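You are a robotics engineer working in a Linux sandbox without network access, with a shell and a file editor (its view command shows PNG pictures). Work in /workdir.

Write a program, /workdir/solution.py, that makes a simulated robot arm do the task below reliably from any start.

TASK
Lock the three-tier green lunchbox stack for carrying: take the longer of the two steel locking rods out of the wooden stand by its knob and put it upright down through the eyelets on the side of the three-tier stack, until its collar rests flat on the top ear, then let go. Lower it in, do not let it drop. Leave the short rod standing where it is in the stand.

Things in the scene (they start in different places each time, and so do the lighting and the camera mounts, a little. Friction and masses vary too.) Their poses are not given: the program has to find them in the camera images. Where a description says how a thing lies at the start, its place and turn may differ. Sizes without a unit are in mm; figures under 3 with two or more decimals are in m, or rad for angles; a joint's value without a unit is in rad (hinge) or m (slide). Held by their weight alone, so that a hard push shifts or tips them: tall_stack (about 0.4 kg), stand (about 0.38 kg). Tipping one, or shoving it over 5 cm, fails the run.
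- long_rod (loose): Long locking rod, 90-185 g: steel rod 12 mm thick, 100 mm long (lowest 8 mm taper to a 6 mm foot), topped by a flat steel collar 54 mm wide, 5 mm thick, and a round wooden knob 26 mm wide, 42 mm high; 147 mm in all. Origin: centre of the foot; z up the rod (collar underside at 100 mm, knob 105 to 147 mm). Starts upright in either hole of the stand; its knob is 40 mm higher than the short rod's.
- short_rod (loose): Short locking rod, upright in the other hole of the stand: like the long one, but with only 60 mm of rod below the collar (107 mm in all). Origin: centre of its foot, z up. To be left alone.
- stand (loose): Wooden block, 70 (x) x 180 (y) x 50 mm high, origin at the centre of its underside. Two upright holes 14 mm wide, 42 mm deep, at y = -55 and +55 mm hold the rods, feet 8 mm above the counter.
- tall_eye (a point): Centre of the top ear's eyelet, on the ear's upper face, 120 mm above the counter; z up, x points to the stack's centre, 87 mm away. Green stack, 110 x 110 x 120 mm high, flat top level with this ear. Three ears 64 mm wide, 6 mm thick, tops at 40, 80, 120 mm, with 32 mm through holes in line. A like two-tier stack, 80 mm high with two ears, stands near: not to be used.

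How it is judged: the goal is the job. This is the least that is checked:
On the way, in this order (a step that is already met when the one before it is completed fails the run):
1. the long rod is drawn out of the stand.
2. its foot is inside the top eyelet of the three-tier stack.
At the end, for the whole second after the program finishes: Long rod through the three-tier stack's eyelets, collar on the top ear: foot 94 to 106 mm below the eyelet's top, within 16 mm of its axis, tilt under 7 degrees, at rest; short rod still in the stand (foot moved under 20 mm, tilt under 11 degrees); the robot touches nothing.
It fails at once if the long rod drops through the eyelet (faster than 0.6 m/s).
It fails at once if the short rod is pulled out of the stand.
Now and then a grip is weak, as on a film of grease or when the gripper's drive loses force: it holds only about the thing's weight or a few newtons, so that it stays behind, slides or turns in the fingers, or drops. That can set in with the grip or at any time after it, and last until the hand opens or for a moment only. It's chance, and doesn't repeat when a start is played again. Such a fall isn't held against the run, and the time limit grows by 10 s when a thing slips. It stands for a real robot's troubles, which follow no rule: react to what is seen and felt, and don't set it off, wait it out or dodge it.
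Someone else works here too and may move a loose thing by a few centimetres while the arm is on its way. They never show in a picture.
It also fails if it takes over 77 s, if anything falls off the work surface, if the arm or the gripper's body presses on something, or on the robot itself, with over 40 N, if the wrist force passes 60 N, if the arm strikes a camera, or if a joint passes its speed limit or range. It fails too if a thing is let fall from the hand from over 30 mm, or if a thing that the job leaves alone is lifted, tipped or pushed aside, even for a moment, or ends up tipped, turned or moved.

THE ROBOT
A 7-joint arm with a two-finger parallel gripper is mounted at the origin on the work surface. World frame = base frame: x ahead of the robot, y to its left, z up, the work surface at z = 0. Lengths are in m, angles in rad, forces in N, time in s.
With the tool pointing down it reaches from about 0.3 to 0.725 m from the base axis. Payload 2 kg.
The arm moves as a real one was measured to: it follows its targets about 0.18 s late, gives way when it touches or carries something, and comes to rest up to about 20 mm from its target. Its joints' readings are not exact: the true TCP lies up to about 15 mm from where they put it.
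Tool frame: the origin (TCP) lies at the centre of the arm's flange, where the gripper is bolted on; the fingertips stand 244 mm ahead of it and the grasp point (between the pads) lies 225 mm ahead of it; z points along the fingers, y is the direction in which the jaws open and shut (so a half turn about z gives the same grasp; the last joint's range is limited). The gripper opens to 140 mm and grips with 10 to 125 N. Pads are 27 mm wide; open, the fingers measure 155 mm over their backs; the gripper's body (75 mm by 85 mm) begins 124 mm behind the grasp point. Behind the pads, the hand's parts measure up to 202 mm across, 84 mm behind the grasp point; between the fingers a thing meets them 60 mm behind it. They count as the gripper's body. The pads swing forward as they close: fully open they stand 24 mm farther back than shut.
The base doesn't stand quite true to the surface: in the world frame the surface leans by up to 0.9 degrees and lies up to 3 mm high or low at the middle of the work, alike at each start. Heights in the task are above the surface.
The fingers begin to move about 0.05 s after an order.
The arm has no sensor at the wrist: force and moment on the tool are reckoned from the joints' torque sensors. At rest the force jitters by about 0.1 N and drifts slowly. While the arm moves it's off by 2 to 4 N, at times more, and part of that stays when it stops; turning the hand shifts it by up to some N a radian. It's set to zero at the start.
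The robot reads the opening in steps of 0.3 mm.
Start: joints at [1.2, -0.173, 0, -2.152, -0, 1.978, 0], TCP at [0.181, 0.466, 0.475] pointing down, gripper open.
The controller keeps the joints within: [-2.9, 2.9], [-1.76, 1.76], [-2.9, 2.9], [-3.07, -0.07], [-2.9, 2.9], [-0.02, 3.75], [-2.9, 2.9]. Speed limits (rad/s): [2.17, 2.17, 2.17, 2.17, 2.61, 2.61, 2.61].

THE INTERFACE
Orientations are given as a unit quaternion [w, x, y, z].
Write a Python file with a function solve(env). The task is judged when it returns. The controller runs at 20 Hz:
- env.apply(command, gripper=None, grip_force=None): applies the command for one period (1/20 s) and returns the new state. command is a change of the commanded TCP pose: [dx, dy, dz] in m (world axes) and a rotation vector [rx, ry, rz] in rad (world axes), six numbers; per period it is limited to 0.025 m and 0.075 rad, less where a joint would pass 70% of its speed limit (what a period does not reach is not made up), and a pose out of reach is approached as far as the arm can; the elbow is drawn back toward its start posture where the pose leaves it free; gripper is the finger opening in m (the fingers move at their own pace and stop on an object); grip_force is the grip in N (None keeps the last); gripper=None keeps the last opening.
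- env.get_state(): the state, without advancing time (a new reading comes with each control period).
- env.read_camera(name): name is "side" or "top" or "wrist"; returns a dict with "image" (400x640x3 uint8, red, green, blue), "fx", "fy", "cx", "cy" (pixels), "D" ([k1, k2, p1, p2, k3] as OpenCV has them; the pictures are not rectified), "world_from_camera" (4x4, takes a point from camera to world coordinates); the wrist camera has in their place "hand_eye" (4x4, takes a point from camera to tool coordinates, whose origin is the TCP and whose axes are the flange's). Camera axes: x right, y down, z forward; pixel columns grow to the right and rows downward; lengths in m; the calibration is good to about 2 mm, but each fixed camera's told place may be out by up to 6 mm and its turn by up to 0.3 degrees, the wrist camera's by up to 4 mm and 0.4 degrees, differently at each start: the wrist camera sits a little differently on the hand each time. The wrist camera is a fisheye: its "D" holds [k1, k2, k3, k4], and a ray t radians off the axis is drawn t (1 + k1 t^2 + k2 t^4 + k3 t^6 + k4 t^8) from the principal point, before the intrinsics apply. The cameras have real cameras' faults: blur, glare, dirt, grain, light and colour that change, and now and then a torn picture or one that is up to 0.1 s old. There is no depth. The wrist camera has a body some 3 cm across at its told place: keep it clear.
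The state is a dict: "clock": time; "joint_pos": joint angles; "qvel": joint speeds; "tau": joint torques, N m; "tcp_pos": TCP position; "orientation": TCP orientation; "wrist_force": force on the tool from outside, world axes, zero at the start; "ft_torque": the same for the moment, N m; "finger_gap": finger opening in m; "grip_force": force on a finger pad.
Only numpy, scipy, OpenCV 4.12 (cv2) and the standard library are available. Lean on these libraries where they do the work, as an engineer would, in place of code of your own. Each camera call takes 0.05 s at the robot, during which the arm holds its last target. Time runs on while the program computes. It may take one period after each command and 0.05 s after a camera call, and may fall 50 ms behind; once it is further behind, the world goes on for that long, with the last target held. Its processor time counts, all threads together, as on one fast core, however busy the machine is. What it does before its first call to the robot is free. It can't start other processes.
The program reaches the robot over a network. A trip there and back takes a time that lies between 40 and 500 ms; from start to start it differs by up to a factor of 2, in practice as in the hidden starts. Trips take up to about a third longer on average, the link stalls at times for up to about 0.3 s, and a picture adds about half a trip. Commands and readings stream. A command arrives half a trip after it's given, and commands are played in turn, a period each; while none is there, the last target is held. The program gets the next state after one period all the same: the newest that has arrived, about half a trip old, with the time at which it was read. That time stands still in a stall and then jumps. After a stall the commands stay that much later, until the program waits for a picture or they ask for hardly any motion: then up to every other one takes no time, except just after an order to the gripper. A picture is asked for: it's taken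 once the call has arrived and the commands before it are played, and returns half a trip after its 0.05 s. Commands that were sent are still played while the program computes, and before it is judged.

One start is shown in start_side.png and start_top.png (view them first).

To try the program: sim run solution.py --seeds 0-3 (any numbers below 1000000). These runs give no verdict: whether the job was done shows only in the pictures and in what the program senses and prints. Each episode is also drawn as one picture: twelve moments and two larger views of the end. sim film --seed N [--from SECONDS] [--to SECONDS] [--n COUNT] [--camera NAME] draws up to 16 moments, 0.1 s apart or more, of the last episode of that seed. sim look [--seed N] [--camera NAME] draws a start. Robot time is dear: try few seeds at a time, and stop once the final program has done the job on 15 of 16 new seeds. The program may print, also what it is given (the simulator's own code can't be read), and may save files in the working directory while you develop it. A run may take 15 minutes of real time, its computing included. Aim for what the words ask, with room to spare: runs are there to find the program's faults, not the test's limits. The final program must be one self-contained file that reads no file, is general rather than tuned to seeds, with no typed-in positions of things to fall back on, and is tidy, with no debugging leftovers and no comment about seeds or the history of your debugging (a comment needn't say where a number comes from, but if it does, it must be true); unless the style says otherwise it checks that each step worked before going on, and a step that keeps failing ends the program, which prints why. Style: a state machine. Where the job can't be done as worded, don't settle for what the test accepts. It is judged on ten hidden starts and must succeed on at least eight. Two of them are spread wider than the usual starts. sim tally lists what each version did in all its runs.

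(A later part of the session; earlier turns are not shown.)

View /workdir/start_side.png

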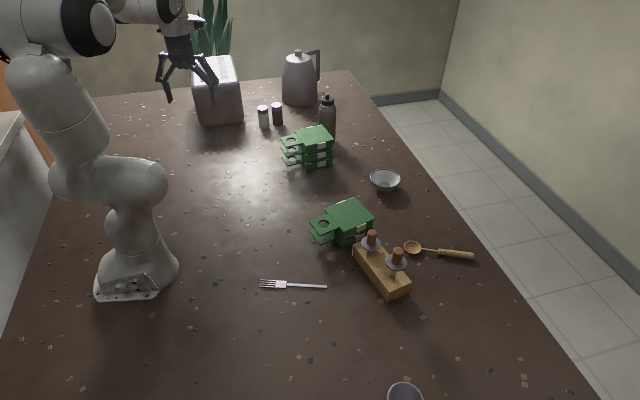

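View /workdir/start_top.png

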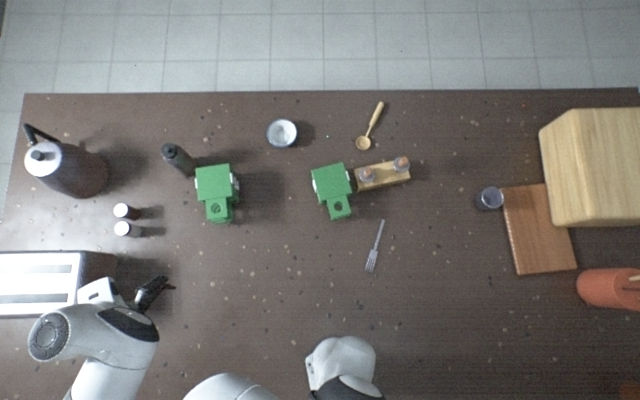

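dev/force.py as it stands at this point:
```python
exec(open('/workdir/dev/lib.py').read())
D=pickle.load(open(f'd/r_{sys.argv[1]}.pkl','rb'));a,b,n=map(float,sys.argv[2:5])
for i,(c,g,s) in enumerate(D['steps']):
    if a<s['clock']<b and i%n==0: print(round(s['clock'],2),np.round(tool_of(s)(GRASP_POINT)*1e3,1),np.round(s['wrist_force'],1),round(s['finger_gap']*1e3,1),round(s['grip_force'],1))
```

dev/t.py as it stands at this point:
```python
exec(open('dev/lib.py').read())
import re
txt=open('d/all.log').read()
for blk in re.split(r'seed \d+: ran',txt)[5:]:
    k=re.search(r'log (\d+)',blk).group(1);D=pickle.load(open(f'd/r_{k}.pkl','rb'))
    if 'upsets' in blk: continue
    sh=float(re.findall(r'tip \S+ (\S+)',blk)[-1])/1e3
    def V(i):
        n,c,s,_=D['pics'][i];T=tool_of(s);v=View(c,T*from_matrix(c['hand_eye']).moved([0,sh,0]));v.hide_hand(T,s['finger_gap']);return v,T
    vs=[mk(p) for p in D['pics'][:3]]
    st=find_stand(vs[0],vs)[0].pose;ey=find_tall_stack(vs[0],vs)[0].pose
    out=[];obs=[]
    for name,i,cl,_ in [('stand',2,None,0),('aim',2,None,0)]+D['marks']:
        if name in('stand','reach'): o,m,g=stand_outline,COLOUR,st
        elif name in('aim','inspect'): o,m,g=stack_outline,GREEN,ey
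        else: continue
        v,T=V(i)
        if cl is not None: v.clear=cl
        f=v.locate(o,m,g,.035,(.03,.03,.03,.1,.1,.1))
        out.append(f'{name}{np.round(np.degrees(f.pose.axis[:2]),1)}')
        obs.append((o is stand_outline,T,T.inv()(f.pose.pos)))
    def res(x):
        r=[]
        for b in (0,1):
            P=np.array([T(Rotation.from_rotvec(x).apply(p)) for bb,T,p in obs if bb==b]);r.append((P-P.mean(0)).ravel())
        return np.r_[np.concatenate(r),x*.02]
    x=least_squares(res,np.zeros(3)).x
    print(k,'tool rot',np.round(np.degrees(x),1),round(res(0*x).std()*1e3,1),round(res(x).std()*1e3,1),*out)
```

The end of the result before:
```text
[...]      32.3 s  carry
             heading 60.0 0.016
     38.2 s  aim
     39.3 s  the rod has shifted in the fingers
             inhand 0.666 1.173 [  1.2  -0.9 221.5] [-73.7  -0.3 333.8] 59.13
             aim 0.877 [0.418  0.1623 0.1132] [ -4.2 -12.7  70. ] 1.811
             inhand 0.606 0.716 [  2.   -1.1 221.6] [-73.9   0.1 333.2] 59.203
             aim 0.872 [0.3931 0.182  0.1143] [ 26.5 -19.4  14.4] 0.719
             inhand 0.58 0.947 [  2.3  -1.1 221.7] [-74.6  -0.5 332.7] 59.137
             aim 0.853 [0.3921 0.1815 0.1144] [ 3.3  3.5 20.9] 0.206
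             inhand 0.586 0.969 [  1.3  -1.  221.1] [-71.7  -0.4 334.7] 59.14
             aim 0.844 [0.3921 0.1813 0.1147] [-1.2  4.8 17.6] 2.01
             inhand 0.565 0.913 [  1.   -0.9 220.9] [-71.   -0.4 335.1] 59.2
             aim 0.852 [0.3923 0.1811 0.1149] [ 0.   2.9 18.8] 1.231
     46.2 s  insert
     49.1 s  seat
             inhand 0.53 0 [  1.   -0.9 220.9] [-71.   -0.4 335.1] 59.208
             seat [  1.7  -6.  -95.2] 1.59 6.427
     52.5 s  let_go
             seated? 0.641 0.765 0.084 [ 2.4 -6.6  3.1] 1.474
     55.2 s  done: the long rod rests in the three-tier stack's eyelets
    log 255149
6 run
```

```bash
cd /workdir; cat > dev/t.py <<'E'
exec(open('dev/lib.py').read())
ims=[]
for k,names in [(248409,['seated?']),(267026,['found']),(266083,['found','lying']),(251779,['lying']),(280766,['found'])]:
    D=pickle.load(open(f'd/r_{k}.pkl','rb'))
    for n in names:
        name,i,cl,px=[m for m in D['marks'] if m[0]==n][0]
        im=cv2.resize(D['pics'][i][1]['image'],None,fx=1.5,fy=1.5,interpolation=cv2.INTER_CUBIC)
        for p in px:
            for q in p[::2]: cv2.circle(im,tuple(np.round(q*1.5).astype(int).tolist()),0,(255,0,255),-1)
        ims.append(im)
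sheet(ims,2)
E
python3 dev/t.py; python3 dev/force.py 266083 25 28 2; ls pics | tail -8; sim film --seed 24 --from 24.5 --to 27.5 --n 6
```

View /workdir/d/m.png

```text
25.01 [593.7 -71.6 143.9] [-0.5  0.2  0.2] 60.0 0.0
25.11 [594.2 -71.5 142.2] [-0.5 -0.2  0.4] 60.0 0.0
25.21 [595.4 -71.4 138.6] [-0.7 -0.3 -0.5] 60.0 0.0
25.31 [596.8 -71.3 133.3] [-0.5 -1.8 -0.4] 60.0 0.0
25.41 [598.  -71.2 126.7] [ 0.1 -1.2 -0.4] 60.0 0.0
25.51 [598.9 -70.8 119.1] [-1.9  0.2  1.3] 60.0 0.0
25.61 [599.7 -70.3 111. ] [-1.2  0.5 -1. ] 60.0 0.0
25.71 [600.5 -69.6 102.5] [-1.  -0.7  0.9] 60.0 0.0
25.81 [601.7 -69.   94.2] [-9.4  0.1 39.6] 60.0 24.7
25.91 [601.6 -69.   94.5] [-7.9 -1.9 15.1] 60.0 7.0
26.01 [601.5 -69.   94.4] [-8.6 -0.5 18.7] 60.0 8.6
26.11 [601.6 -68.9  94.2] [-10.5  -0.8  24.5] 60.0 11.6
26.21 [601.7 -68.9  94.1] [-12.5  -0.9  29.1] 60.0 13.8
26.31 [601.7 -68.9  93.9] [-13.1  -1.3  31.6] 60.0 15.6
26.41 [601.7 -68.9  94.2] [-11.   -1.6  25.3] 60.0 12.5
26.51 [601.7 -68.9  94.5] [-8.9 -1.9 16.8] 60.0 8.2
26.61 [601.5 -68.9  94.8] [-5.1 -1.8  8.1] 60.0 4.0
26.71 [601.9 -68.8  95.4] [-0.8 -1.4 -0.1] 60.0 0.0
26.81 [603.9 -68.1  99.3] [-0.9 -0.4 -2.4] 60.0 0.0
26.91 [606.  -67.6 108. ] [-0.8  0.2 -1.3] 60.0 0.0
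27.01 [607.5 -67.5 118.2] [-0.4 -0.7  0.2] 60.0 0.0
27.11 [607.8 -67.6 126.8] [-1.3 -0.5 -2.4] 60.0 0.0
27.21 [607.3 -67.8 137.8] [-0.9 -1.2 -1. ] 60.0 0.0
27.31 [607.1 -68.3 156.2] [-0.4 -0.  -2.1] 60.0 0.0
27.41 [607.2 -68.8 183.2] [-1.4 -1.1 -1.6] 60.0 0.0
27.51 [607.  -68.8 216. ] [-0.4 -0.7  0.1] 60.0 0.0
27.61 [606.1 -68.5 249.7] [-1.4 -0.6  0.1] 60.0 0.0
27.71 [604.9 -68.  279.1] [-0.8 -0.4  0.8] 60.0 0.0
27.81 [604.3 -67.6 299.7] [-1.9 -1.4  1.8] 56.1 0.0
27.91 [604.7 -67.1 308.8] [-2.6 -0.3  1.4] 31.5 0.0
look_3.png
look_4.png
look_5.png
look_6.png
look_7.png
look_8.png
look_9.png
part_0_3.png
picture: /workdir/pics/part_1_24.png
```

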